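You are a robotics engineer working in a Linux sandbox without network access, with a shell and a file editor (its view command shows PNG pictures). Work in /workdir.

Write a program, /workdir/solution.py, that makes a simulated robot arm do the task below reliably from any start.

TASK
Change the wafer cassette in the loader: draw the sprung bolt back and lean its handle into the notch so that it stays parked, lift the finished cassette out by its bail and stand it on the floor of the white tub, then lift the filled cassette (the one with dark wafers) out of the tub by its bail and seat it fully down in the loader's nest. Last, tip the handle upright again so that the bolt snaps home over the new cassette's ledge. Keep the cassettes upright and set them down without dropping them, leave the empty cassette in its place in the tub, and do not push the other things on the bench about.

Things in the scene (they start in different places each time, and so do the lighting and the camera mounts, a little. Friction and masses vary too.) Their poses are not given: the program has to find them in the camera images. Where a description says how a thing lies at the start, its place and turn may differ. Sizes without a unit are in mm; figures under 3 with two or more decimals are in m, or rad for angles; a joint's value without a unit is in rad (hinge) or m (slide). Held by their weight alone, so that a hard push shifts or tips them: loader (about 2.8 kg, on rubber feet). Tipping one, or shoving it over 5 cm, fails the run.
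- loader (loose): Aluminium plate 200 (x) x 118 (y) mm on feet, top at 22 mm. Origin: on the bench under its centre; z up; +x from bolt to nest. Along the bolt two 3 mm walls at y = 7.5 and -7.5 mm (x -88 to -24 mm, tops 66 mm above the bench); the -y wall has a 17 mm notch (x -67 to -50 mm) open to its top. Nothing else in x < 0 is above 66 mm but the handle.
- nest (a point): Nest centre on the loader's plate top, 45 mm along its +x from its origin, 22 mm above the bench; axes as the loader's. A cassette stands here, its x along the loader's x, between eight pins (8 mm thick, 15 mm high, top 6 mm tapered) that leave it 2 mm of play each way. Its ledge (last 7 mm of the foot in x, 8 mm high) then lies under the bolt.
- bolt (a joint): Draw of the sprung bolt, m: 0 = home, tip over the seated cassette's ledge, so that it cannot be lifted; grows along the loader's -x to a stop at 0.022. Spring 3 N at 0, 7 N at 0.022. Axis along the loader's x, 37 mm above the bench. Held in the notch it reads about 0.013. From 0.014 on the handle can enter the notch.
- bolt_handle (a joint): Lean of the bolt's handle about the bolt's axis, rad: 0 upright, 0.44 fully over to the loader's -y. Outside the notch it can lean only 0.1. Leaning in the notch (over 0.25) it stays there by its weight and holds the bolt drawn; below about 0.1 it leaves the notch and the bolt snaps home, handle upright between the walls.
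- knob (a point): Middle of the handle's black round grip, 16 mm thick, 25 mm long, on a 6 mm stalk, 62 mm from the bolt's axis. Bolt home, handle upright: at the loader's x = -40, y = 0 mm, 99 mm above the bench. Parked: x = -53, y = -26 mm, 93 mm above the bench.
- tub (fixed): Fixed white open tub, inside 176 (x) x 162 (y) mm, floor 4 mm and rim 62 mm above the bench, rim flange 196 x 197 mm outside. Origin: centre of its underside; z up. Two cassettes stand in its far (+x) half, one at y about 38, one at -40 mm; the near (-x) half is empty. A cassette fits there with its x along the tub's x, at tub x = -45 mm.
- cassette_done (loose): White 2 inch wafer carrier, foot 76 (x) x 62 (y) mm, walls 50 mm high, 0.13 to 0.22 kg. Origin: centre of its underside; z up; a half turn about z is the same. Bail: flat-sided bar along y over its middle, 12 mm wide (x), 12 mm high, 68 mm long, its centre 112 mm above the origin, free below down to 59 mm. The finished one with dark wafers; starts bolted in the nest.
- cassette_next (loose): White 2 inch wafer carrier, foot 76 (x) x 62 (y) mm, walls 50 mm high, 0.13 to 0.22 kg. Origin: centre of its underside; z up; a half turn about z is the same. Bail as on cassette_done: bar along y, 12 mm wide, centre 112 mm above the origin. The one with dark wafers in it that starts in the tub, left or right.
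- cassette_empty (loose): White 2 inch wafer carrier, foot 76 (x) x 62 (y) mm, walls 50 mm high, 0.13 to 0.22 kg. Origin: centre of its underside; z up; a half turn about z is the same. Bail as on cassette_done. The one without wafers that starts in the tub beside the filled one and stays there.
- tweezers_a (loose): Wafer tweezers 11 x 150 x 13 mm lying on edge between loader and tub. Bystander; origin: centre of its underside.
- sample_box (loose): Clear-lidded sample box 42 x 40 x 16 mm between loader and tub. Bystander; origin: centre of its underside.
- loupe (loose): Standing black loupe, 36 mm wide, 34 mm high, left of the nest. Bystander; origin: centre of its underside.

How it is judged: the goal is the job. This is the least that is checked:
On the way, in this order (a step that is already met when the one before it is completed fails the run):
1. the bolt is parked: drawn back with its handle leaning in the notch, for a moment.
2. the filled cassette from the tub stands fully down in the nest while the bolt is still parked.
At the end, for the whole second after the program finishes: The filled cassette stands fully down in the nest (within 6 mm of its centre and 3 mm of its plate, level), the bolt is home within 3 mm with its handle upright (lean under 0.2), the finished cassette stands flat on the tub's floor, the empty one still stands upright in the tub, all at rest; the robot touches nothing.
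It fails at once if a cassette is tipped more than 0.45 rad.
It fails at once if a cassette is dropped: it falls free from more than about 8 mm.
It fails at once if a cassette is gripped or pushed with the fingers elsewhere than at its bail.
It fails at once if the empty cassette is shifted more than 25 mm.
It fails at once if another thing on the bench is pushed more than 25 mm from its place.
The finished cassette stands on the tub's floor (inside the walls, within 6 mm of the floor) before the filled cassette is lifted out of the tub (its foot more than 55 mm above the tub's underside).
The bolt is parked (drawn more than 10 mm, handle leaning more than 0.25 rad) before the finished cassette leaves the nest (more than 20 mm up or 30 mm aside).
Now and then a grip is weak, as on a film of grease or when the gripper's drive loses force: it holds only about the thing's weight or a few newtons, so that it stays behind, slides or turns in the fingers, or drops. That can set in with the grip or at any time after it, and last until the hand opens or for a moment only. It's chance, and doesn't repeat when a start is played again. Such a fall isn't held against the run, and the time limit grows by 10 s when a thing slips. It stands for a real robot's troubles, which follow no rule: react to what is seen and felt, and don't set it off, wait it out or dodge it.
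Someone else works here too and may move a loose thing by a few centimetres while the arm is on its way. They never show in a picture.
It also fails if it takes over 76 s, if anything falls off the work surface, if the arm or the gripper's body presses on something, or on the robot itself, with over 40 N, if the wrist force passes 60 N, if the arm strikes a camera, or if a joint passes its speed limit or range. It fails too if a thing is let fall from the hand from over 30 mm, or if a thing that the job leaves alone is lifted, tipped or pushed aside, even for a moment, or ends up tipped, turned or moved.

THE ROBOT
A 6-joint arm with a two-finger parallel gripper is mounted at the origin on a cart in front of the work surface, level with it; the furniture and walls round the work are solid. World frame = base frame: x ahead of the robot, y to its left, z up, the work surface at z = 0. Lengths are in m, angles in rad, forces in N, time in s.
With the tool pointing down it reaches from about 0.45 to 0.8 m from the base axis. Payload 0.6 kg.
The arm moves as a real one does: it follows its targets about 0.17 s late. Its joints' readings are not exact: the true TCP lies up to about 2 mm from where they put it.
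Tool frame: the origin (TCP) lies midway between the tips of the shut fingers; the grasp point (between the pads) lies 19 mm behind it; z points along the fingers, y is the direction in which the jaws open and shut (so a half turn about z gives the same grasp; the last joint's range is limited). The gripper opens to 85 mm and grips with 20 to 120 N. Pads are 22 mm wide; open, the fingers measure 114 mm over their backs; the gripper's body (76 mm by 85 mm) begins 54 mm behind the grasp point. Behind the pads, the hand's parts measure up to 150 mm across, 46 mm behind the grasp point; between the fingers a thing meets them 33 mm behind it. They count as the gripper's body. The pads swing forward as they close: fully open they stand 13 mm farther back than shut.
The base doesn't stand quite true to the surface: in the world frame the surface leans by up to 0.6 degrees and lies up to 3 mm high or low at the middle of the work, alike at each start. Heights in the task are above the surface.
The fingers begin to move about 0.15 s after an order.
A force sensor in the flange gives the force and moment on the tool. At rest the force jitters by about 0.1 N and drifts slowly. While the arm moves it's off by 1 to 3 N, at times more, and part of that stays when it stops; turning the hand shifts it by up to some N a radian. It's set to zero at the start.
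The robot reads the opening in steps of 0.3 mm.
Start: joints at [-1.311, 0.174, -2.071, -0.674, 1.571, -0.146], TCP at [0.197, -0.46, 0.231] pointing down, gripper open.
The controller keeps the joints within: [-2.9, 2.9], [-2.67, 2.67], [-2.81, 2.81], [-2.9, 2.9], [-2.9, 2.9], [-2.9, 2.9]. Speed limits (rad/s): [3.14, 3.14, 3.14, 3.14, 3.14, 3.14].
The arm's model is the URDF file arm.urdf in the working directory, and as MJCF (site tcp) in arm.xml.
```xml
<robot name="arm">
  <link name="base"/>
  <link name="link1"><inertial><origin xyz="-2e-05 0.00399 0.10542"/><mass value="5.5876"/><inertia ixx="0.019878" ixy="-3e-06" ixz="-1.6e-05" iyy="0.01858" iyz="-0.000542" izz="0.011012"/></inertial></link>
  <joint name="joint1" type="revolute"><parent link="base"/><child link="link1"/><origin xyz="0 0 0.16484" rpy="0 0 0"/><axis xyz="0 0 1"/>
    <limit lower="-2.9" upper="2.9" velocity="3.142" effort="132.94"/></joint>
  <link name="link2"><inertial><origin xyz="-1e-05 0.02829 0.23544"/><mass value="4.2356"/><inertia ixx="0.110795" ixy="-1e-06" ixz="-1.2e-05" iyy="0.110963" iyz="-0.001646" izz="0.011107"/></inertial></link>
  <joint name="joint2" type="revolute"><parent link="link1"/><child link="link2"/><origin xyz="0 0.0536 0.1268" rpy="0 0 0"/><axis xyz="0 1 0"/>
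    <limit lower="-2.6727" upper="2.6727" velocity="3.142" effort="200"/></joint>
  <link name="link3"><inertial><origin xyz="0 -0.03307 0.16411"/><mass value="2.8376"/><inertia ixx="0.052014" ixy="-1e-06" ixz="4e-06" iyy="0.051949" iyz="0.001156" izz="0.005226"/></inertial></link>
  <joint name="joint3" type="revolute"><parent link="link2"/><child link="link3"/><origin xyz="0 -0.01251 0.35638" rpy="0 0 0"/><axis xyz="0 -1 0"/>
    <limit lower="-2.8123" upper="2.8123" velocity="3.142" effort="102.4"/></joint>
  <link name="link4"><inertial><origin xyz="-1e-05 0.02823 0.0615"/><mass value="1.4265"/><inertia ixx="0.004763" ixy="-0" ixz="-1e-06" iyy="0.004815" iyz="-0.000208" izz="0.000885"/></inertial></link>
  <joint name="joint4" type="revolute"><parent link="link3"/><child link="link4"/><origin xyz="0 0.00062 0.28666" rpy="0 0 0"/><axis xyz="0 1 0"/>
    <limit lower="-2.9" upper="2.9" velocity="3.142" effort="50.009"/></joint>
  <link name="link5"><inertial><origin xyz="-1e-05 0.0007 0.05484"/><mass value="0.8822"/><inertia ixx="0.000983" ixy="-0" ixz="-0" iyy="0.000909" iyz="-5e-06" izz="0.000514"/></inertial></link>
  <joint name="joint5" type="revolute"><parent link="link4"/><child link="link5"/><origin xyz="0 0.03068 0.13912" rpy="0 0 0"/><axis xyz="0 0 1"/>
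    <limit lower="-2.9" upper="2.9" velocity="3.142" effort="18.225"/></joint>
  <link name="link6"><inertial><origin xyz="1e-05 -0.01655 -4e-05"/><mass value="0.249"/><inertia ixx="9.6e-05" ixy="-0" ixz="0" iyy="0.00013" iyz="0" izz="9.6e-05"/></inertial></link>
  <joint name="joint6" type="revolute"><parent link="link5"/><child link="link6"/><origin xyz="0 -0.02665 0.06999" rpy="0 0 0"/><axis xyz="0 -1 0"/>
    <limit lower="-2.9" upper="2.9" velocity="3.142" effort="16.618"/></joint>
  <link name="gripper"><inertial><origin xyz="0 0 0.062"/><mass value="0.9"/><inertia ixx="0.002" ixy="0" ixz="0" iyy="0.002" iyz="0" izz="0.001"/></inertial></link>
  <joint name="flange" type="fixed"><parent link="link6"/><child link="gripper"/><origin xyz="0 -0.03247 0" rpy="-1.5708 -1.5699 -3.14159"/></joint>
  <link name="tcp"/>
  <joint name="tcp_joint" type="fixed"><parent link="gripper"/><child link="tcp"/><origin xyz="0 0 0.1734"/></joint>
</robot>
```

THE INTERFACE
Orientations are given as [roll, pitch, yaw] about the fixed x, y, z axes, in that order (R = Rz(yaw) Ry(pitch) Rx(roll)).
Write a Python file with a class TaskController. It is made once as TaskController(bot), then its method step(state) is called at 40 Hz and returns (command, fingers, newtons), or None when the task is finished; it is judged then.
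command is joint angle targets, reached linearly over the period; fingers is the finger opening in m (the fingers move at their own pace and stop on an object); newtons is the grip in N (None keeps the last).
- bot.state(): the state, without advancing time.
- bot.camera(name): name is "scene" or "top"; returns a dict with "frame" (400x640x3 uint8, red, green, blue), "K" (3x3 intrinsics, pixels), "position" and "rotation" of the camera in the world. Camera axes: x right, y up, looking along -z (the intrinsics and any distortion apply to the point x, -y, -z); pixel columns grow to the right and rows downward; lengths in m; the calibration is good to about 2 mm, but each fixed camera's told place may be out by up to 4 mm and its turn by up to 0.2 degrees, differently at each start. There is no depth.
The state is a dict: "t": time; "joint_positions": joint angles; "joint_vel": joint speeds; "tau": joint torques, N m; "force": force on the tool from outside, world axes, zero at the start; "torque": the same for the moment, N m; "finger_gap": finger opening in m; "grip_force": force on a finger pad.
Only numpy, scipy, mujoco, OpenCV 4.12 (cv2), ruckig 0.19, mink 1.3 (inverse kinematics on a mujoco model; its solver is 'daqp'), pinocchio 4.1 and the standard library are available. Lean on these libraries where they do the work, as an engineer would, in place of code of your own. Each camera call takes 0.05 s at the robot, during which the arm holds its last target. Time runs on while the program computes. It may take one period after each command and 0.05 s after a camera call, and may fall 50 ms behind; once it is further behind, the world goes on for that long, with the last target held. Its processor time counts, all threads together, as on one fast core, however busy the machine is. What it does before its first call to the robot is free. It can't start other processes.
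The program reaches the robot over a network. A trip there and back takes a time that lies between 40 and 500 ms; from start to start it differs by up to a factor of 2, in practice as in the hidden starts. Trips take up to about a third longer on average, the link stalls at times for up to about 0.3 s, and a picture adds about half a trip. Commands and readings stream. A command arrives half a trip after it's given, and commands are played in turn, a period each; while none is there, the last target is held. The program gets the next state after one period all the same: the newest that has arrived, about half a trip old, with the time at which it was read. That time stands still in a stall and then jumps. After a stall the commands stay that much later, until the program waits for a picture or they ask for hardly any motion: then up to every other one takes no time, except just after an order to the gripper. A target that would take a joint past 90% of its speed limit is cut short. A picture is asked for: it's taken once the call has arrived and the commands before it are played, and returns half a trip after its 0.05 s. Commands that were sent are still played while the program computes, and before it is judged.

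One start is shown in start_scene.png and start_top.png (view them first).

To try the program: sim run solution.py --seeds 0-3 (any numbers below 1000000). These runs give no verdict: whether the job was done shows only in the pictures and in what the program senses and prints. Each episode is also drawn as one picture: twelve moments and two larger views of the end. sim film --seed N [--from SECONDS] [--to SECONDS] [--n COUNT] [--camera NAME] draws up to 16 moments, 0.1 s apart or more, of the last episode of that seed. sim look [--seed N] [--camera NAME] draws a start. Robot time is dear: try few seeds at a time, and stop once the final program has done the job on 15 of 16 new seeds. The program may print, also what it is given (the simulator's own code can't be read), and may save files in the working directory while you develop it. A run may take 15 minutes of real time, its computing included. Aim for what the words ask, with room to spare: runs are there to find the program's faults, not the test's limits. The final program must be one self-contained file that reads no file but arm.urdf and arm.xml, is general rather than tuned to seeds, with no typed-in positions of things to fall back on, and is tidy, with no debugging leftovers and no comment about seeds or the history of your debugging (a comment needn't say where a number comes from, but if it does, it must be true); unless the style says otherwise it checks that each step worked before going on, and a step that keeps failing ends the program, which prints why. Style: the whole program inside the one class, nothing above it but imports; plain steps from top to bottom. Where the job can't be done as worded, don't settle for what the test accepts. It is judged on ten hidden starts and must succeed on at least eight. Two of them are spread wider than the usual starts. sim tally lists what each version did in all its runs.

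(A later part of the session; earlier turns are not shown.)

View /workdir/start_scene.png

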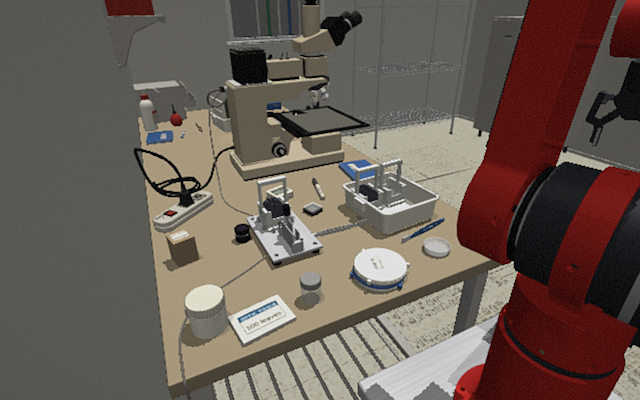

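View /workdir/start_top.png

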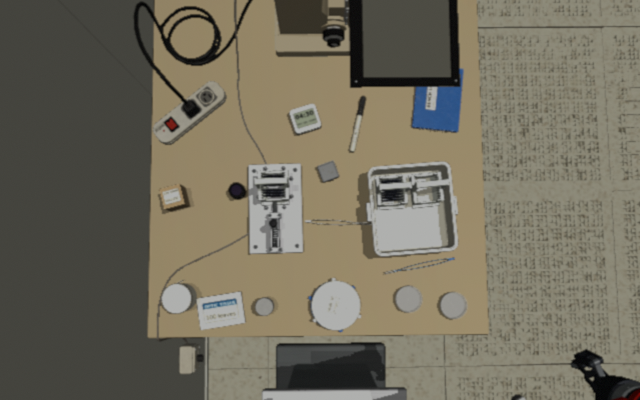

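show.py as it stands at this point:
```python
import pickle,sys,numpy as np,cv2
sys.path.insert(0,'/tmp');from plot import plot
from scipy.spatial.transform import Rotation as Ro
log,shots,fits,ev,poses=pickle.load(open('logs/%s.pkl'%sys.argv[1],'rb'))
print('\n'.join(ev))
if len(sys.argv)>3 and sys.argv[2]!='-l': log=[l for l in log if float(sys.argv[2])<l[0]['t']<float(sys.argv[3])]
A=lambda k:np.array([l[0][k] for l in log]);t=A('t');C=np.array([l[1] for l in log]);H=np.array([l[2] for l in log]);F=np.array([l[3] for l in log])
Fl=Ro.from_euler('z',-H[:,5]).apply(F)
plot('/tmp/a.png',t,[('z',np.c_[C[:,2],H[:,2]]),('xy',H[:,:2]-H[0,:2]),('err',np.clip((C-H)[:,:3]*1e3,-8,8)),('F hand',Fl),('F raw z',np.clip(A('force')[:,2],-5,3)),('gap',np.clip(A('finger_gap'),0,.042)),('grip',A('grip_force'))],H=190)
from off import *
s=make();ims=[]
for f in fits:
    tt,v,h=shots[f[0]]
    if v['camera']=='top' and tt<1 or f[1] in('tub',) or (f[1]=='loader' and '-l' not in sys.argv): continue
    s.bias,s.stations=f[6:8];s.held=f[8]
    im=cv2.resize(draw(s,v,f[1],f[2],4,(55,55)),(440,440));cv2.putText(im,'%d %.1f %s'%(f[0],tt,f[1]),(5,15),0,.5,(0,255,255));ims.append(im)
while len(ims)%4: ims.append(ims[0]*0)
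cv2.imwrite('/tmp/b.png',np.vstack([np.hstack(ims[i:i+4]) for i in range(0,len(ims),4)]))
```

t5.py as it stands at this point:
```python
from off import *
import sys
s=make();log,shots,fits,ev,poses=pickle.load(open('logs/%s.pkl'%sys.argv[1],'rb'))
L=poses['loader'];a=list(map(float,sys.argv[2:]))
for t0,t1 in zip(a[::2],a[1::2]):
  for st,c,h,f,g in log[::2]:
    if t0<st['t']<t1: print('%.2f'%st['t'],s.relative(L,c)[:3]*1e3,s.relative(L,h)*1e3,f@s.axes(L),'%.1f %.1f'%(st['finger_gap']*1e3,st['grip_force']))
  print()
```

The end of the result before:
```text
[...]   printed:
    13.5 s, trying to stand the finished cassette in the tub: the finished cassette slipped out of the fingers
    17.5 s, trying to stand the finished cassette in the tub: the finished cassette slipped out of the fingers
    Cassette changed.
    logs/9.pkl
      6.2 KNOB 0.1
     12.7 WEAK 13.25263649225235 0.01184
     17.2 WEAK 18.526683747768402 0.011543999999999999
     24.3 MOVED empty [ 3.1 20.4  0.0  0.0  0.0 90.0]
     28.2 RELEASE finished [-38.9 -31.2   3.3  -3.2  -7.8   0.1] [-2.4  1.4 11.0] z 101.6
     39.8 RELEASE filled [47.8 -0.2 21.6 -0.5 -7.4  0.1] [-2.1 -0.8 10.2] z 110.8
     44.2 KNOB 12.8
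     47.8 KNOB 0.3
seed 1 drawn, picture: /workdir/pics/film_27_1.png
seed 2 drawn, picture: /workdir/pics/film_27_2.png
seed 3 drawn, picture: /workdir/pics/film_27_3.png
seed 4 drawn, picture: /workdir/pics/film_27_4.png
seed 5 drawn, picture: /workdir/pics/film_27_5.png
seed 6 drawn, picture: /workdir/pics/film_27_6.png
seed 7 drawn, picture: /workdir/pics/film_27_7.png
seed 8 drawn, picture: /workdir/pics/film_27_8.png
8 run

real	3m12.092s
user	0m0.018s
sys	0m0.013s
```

```bash
cd /workdir; python show.py 7 10 22 | grep -E "inhand"; cp /tmp/a.png /tmp/c.png; python show.py 9 10 30; python t5.py 3 13.1 13.6;  python t5.py 9 12.5 14.0
```

View /tmp/c.png

View /tmp/a.png

View /tmp/b.png

```text
 14.2 inhand [  0.0   0.0 -94.2   0.0   0.0   0.0]
 16.4 inhand [ -0.0  -6.2 -98.7   0.0   0.0   0.0]
 25.6 inhand [  0.0  -0.3 -91.3   0.0   0.0   0.0]
 27.8 inhand [  0.0   1.2 -89.5   0.0   0.0   0.0]
 29.1 inhand [  0.0   0.6 -90.0   0.0   0.0   0.0]
  0.0 fit tub top 0 [ -39.8 -167.8    0.0    0.0    0.0  -77.8] 0.62 156ms
  0.0 fit loader top 0 [-81.0 244.9   0.0   0.0   0.0 403.0] 0.72 224ms
  0.0 fit empty top 0 [ 2.2 -0.6  0.0  0.0  0.0 -7.5] 0.51 4ms
  0.0 fit empty top 0 [ 3.1  1.0  0.0  0.0  0.0 30.0] 0.49 4ms
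  0.0 fit tub scene 1 [ 7.5 -0.9  0.0  0.0  0.0  0.0] 0.46 4ms
  0.0 fit loader scene 1 [1.9 1.9 0.0 0.0 0.0 0.0] 0.60 4ms
  0.0 recal [ 0.2  1.3 -0.0]
  3.8 fit loader scene 2 [-0.3  0.0  0.0  0.0  0.0 -3.6] 0.58 16ms
  5.2 fit loader scene 3 [-0.3 -0.0  0.0  0.0  0.0 -3.6] 0.56 16ms
  6.2 KNOB 0.1
  6.2 recal [-0.1 -0.0 -0.0]
 10.6 fit loader scene 4 [-0.6  0.3  0.0  0.0  0.0 -3.6] 0.57 16ms
 11.9 fit loader scene 5 [-0.9  0.6  0.0  0.0  0.0 -7.1] 0.55 16ms
 12.7 WEAK 13.25263649225235 0.01184
 14.6 fit loader scene 6 [-0.9  0.3  0.0  0.0  0.0 -3.6] 0.57 16ms
 15.8 fit loader scene 7 [-0.9  0.6  0.0  0.0  0.0 -3.6] 0.55 12ms
 17.2 WEAK 18.526683747768402 0.011543999999999999
 18.5 fit loader scene 8 [-0.9  0.3  0.0  0.0  0.0 -3.6] 0.57 16ms
 19.7 fit loader scene 9 [-0.9  0.6  0.0  0.0  0.0 -7.1] 0.56 16ms
 22.1 fit finished scene 10 [-0.0 -0.3  7.0  0.0  0.0  0.0] 0.53 12ms
 22.1 inhand [ -0.0  -0.3 -94.0   0.0   0.0   0.0]
 24.3 fit finished scene 11 [ 0.0 -0.9  2.7  0.0  0.0  0.0] 0.22 12ms
 24.3 inhand [  0.0  -0.9 -98.2   0.0   0.0   0.0]
 24.3 fit filled scene 11 [ 1.6 -0.9  0.0  0.0  0.0  7.5] 0.54 20ms
 24.3 fit empty scene 11 [ 3.1 20.4  0.0  0.0  0.0 90.0] 0.29 4ms
 24.3 MOVED empty [ 3.1 20.4  0.0  0.0  0.0 90.0]
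 28.2 RELEASE finished [-38.9 -31.2   3.3  -3.2  -7.8   0.1] [-2.4  1.4 11.0] z 101.6
 29.9 fit filled scene 12 [ 0.9 -0.3  0.0  0.0  0.0  7.5] 0.46 20ms
 31.2 fit filled scene 13 [ 1.3 -0.3  0.0  0.0  0.0 15.0] 0.47 20ms
 33.5 fit filled scene 14 [ 0.0 -0.6  8.5  0.0  0.0  0.0] 0.26 12ms
 33.5 inhand [ -0.0  -0.6 -92.5   0.0   0.0   0.0]
 35.5 fit filled scene 15 [-0.0  0.3 11.5  0.0  0.0  0.0] 0.52 12ms
 35.5 inhand [ -0.0   0.3 -89.5   0.0   0.0   0.0]
 35.5 fit loader scene 15 [-0.6  0.3  0.0  0.0  0.0 -3.6] 0.66 12ms
 36.8 fit filled scene 16 [ 0.0 -0.6 11.8  0.0  0.0  0.0] 0.46 16ms
 36.8 inhand [  0.0  -0.6 -89.2   0.0   0.0   0.0]
 36.8 fit loader scene 16 [-0.9  0.3  0.0  0.0  0.0 -3.6] 0.57 12ms
 39.8 RELEASE filled [47.8 -0.2 21.6 -0.5 -7.4  0.1] [-2.1 -0.8 10.2] z 110.8
 41.6 fit loader scene 17 [-0.3  0.0  0.0  0.0  0.0 -3.6] 0.58 12ms
 43.2 fit loader scene 18 [-0.3  0.0  0.0  0.0  0.0 -3.6] 0.58 16ms
 44.2 KNOB 12.8
 44.2 recal [0.2 0.1 0.0]
 47.8 KNOB 0.3
13.12 [ 44.82   0.   115.03] [ 44.91  -0.03 115.1   -0.08  -0.3   -0.01] [-0.08  0.28 -0.08] 11.0 43.1
13.18 [ 44.82   0.   115.7 ] [ 44.91  -0.03 115.1   -0.06  -0.31  -0.05] [ 0.3   0.22 -0.1 ] 11.0 43.1
13.22 [ 44.82   0.   117.47] [ 44.91  -0.03 115.1   -0.07  -0.31  -0.04] [0.29 0.25 0.02] 11.0 43.1
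13.26 [ 44.82   0.   119.47] [ 44.88  -0.03 115.08  -0.06  -0.2   -0.03] [ 0.12  0.07 -0.58] 11.2 31.8
13.33 [ 44.82   0.   121.47] [ 44.87  -0.03 115.06  -0.07  -0.19  -0.02] [ 0.19  0.25 -0.48] 11.5 26.7
13.38 [ 44.82   0.   123.47] [ 44.88  -0.02 115.06  -0.07  -0.2   -0.03] [ 0.3   0.12 -0.36] 11.5 26.2
13.41 [ 44.82   0.   125.47] [ 44.84  -0.02 115.05  -0.06  -0.02  -0.03] [ 0.36  0.08 -0.71] 11.5 26.2
13.45 [ 44.82   0.   127.47] [ 44.34  -0.08 115.05  -0.13   1.68  -0.07] [ 0.18  0.23 -0.69] 11.5 26.1
13.51 [ 44.82   0.   129.47] [ 43.18  -0.07 115.34  -0.2    5.26  -0.04] [ 0.39  0.11 -2.14] 11.5 25.9
13.56 [ 44.82   0.   131.47] [ 42.96  -0.05 116.8   -0.21   5.79   0.01] [-0.34  0.19 -3.53] 11.5 25.9

12.53 [ 44.76  -0.   115.  ] [ 44.93  -0.01 115.19   0.04  -0.58  -0.04] [ 0.37 -0.29  0.43] 11.0 42.2
12.57 [ 44.76  -0.   115.  ] [ 44.92   0.01 115.19  -0.07  -0.55   0.03] [0.17 0.08 0.24] 11.0 42.1
12.62 [ 44.76  -0.   115.03] [ 44.92   0.   115.19  -0.04  -0.56   0.  ] [ 0.47 -0.22  0.11] 11.0 42.1
12.68 [ 44.76  -0.   115.7 ] [ 44.91   0.03 115.18   0.01  -0.54   0.02] [-0.02 -0.22  0.39] 11.0 42.1
12.72 [ 44.76  -0.   117.47] [ 44.85   0.04 115.11   0.01  -0.39   0.05] [ 0.48 -0.26 -0.24] 11.8 13.3
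12.77 [ 44.76  -0.   119.47] [ 44.83   0.01 115.1    0.07  -0.32  -0.02] [ 0.45 -0.09 -0.23] 11.8 6.4
12.82 [ 44.76  -0.   121.47] [ 44.83   0.04 115.1   -0.01  -0.32   0.06] [ 0.3  -0.42 -0.01] 11.8 5.2
12.87 [ 44.76  -0.   123.47] [ 44.8    0.03 115.09   0.06  -0.16   0.01] [ 0.6  -0.3  -0.11] 11.8 5.1
12.93 [ 44.76  -0.   125.47] [ 44.12   0.02 115.24   0.13   2.1   -0.06] [ 0.81 -0.03 -0.78] 11.8 4.9
12.97 [ 44.76  -0.   127.47] [ 43.47   0.09 115.71   0.27   4.07  -0.01] [ 0.49 -0.15 -1.57] 11.8 4.8
13.03 [ 44.76  -0.   129.47] [ 43.36   0.12 117.63   0.29   4.3    0.03] [ 0.35 -0.64 -2.03] 11.8 4.6
13.07 [ 44.76  -0.   131.47] [ 43.81   0.07 120.06   0.17   2.84  -0.  ] [-0.28 -0.08 -1.45] 11.8 4.3
13.12 [ 44.76  -0.   133.44] [ 44.19   0.04 122.16   0.1    1.6   -0.01] [ 0.25  0.3  -1.22] 11.8 4.1
13.17 [ 44.76  -0.   135.18] [ 44.44   0.04 124.49   0.05   0.78   0.02] [ 0.28 -0.03 -1.03] 11.8 3.9
13.22 [ 44.76  -0.   137.55] [ 44.52   0.03 126.95   0.02   0.55  -0.  ] [ 0.15 -0.09 -1.47] 11.8 4.2
13.28 [ 44.76  -0.   141.79] [ 44.54   0.03 128.98   0.01   0.45   0.02] [-0.19  0.07 -1.5 ] 11.8 4.9
13.32 [ 44.76  -0.   148.79] [ 44.72   0.04 130.92  -0.01  -0.16   0.03] [ 0.11  0.66 -0.72] 11.8 5.0
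13.37 [ 44.76  -0.   157.89] [ 44.77   0.02 132.26  -0.01  -0.28   0.01] [-0.19 -0.02 -0.97] 11.8 5.0
13.43 [ 44.76  -0.   167.82] [ 44.64   0.   134.07   0.04   0.36  -0.04] [ 0.13  0.18 -1.4 ] 11.5 5.0
13.47 [ 44.76  -0.   177.82] [ 44.26   0.03 136.09   0.13   1.81  -0.03] [ 0.2  -0.14 -1.3 ] 11.2 4.6
13.53 [ 43.8    0.06 139.39] [ 43.8    0.06 139.39   0.25   3.61  -0.04] [ 0.13 -0.9  -1.77] 3.3 0.0
13.57 [ 43.8    0.06 139.39] [ 43.69   0.05 143.78   0.29   4.23  -0.05] [ 0.22 -0.42 -2.03] 0.3 0.0
13.62 [ 43.8    0.06 139.39] [ 44.04   0.05 152.37   0.23   3.28  -0.02] [ 0.52 -0.06 -0.67] 0.0 0.0
13.68 [ 43.8    0.06 139.39] [ 44.6    0.02 161.21   0.07   1.24   0.01] [ 0.25  0.2  -1.43] 0.0 0.0
13.72 [ 43.8    0.06 139.39] [ 48.86  -0.01 169.46  -1.06 -15.42   0.44] [-1.47  0.3   2.51] 0.0 0.0
13.78 [ 43.8    0.06 139.39] [ 51.46  -0.19 166.53  -1.54 -23.3    0.41] [2.43 0.81 6.46] 0.0 0.0
13.82 [ 43.8    0.06 139.39] [ 47.29  -0.36 155.58  -0.67  -7.83  -0.27] [1.28 0.01 1.56] 3.6 0.0
13.87 [ 43.8    0.06 139.39] [ 41.93   0.23 143.99   0.73  10.9    0.04] [-0.82 -0.2  -2.71] 11.0 0.0
13.93 [ 43.8    0.06 139.39] [ 41.41   0.54 139.81   0.98  12.56   0.46] [-0.72  0.7  -2.62] 19.5 0.0
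13.97 [ 43.8    0.06 139.39] [ 43.58  -0.01 140.82   0.28   5.27  -0.13] [ 0.1  -0.03 -0.8 ] 26.9 0.0
```

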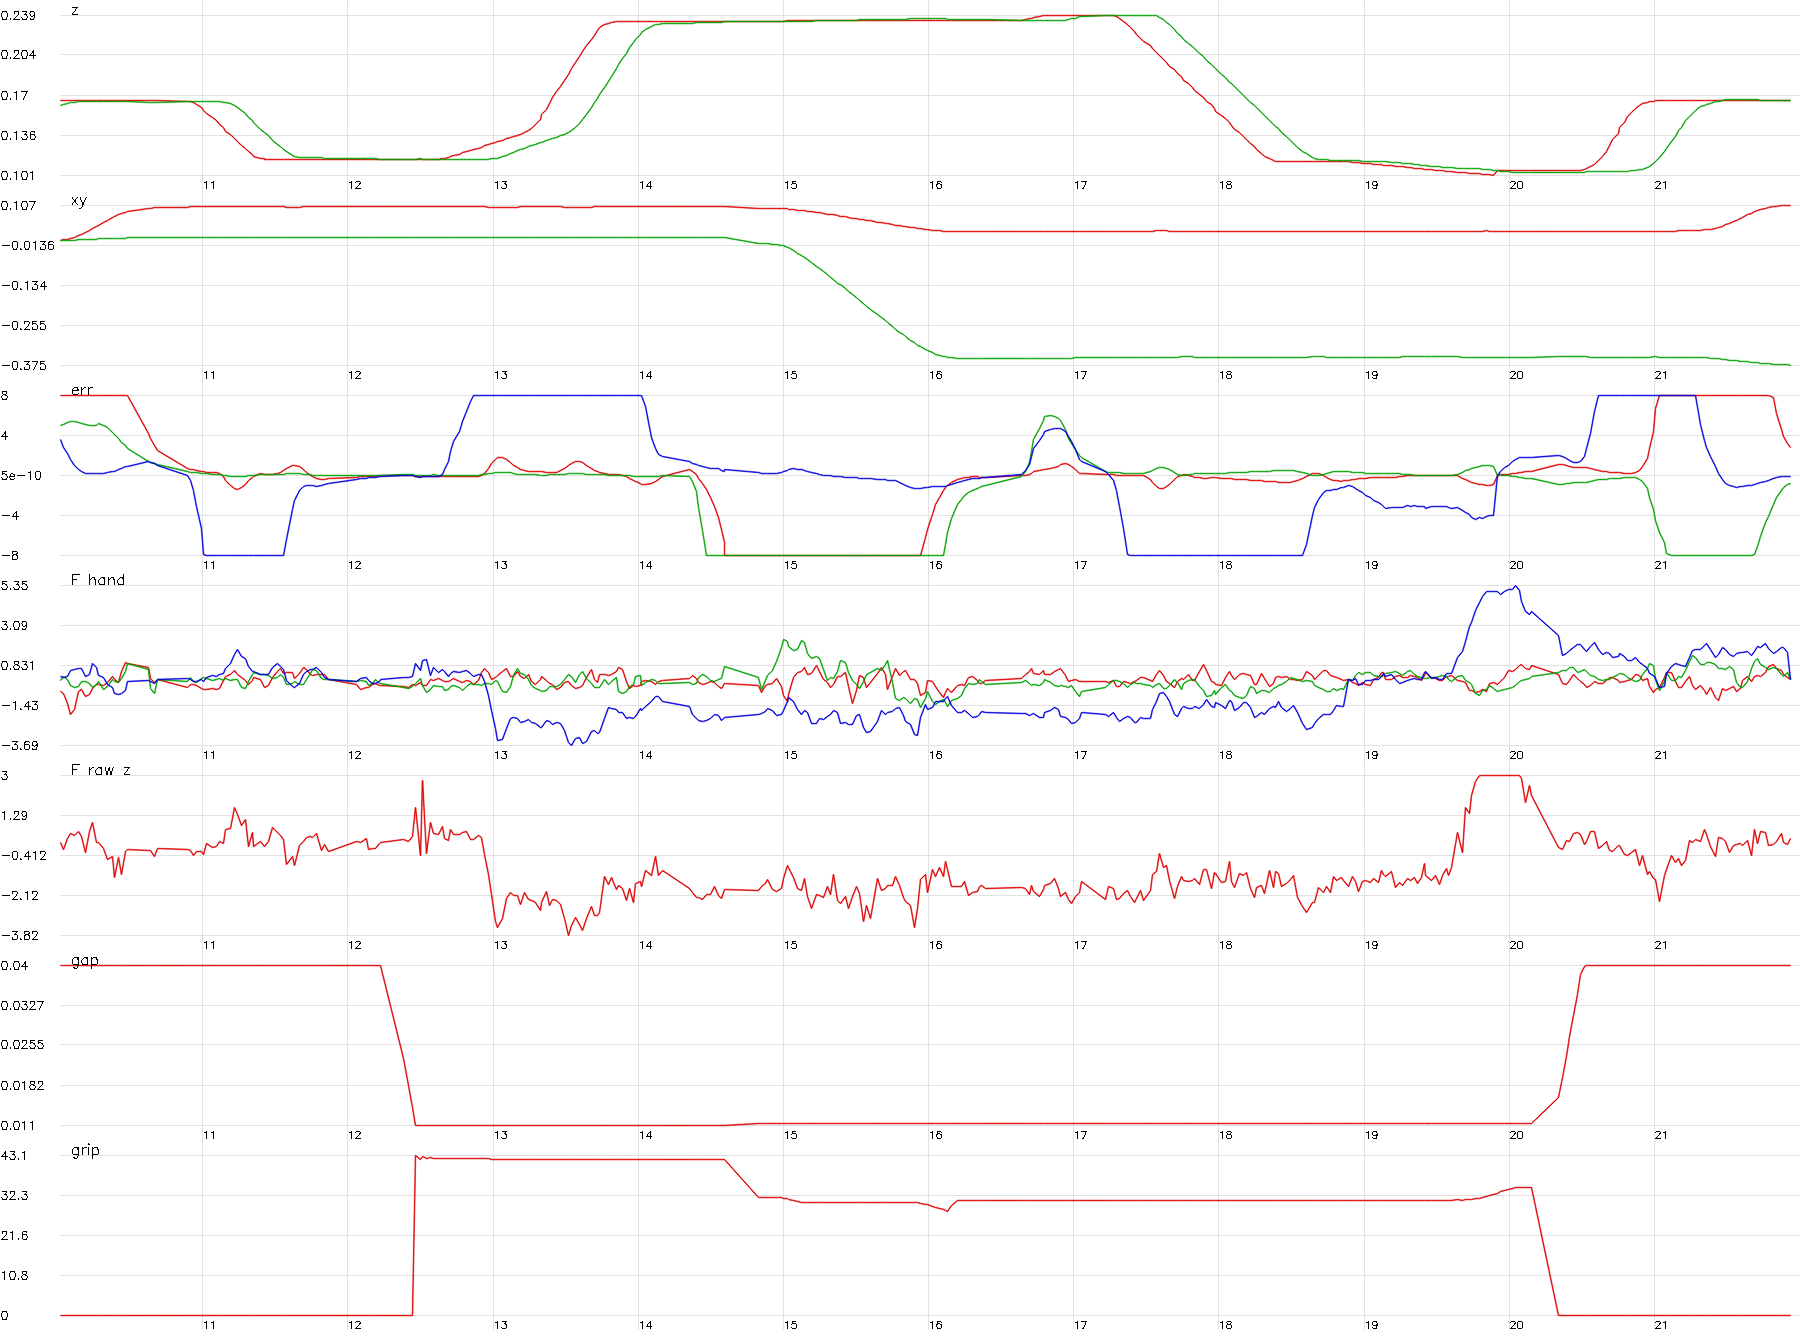

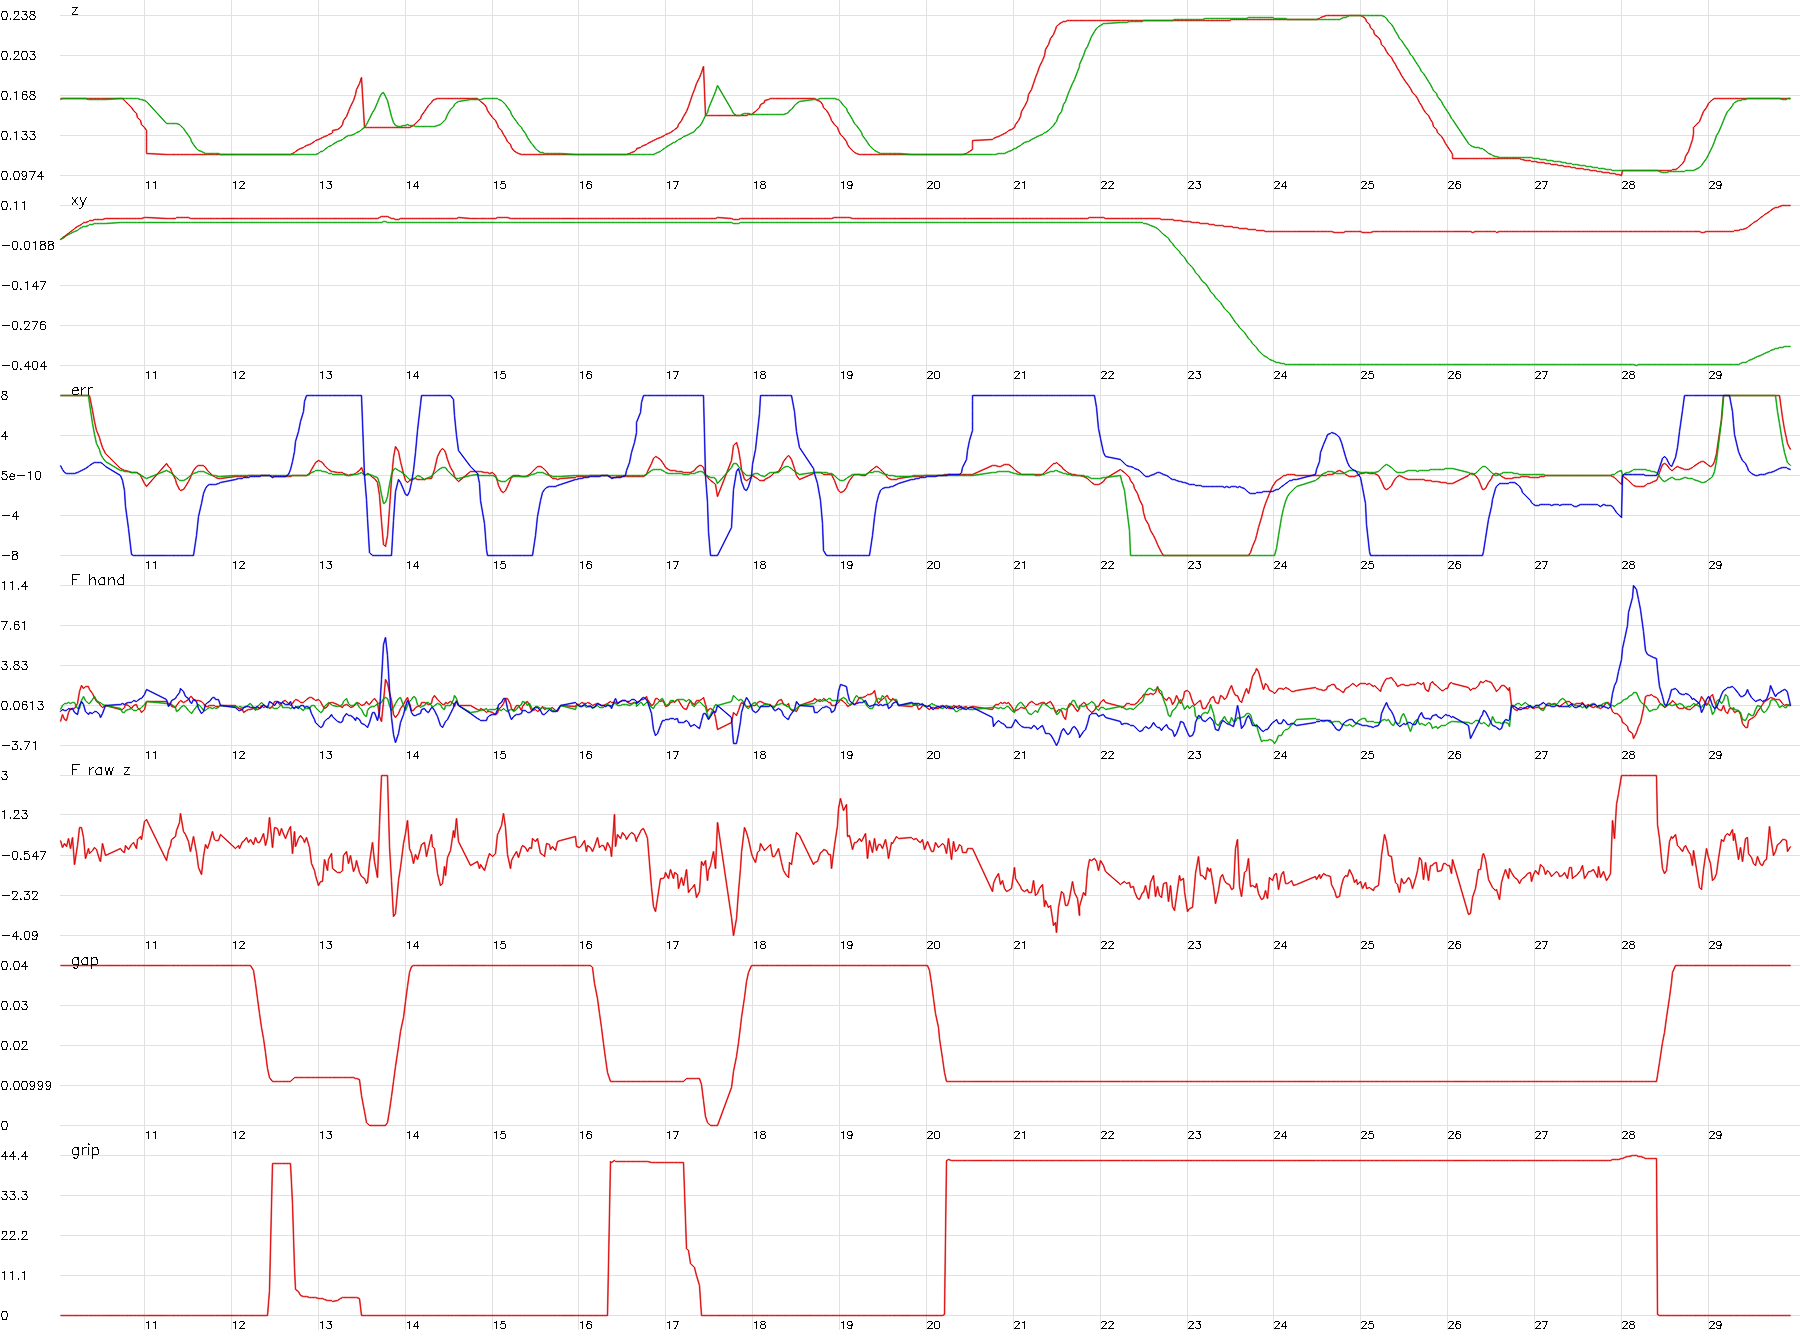

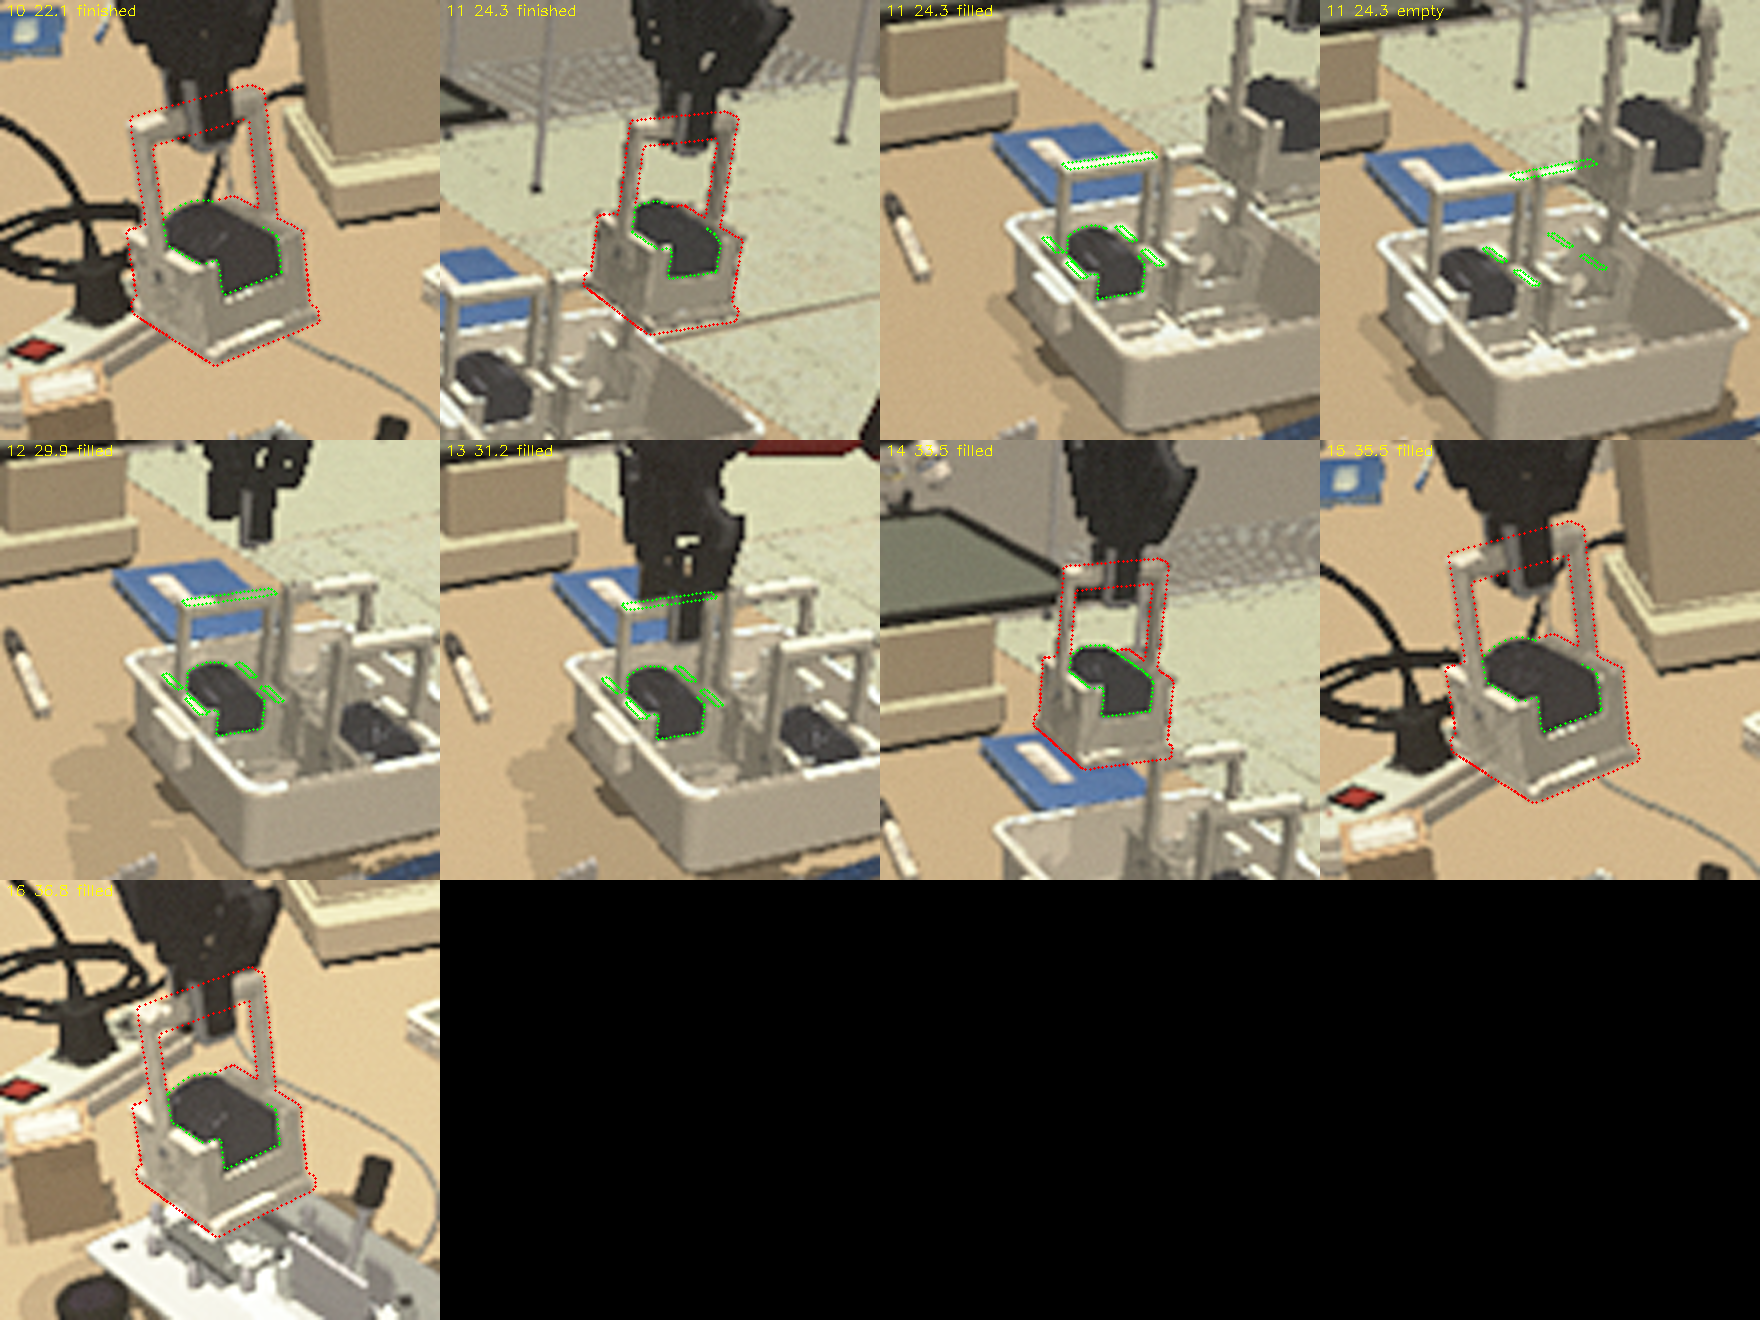

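```bash
cd /workdir; python - <<'E'
import pickle,cv2,numpy as np
r=[]
for i in range(1,10):
    log,shots,fits,ev,poses=pickle.load(open('logs/%d.pkl'%i,'rb'))
    a=shots[1][1]['frame'][130:340,140:500].mean(2);b=shots[-2][1]['frame'][130:340,140:500].mean(2);b*=np.median(a)/np.median(b)
    r.append(np.dstack([a,a,b]).clip(0,255).astype(np.uint8))
cv2.imwrite('/tmp/a.png',cv2.resize(np.vstack([np.hstack(r[i:i+3]) for i in (0,3,6)]),None,fx=1.7,fy=1.7))
E
```

View /tmp/a.png

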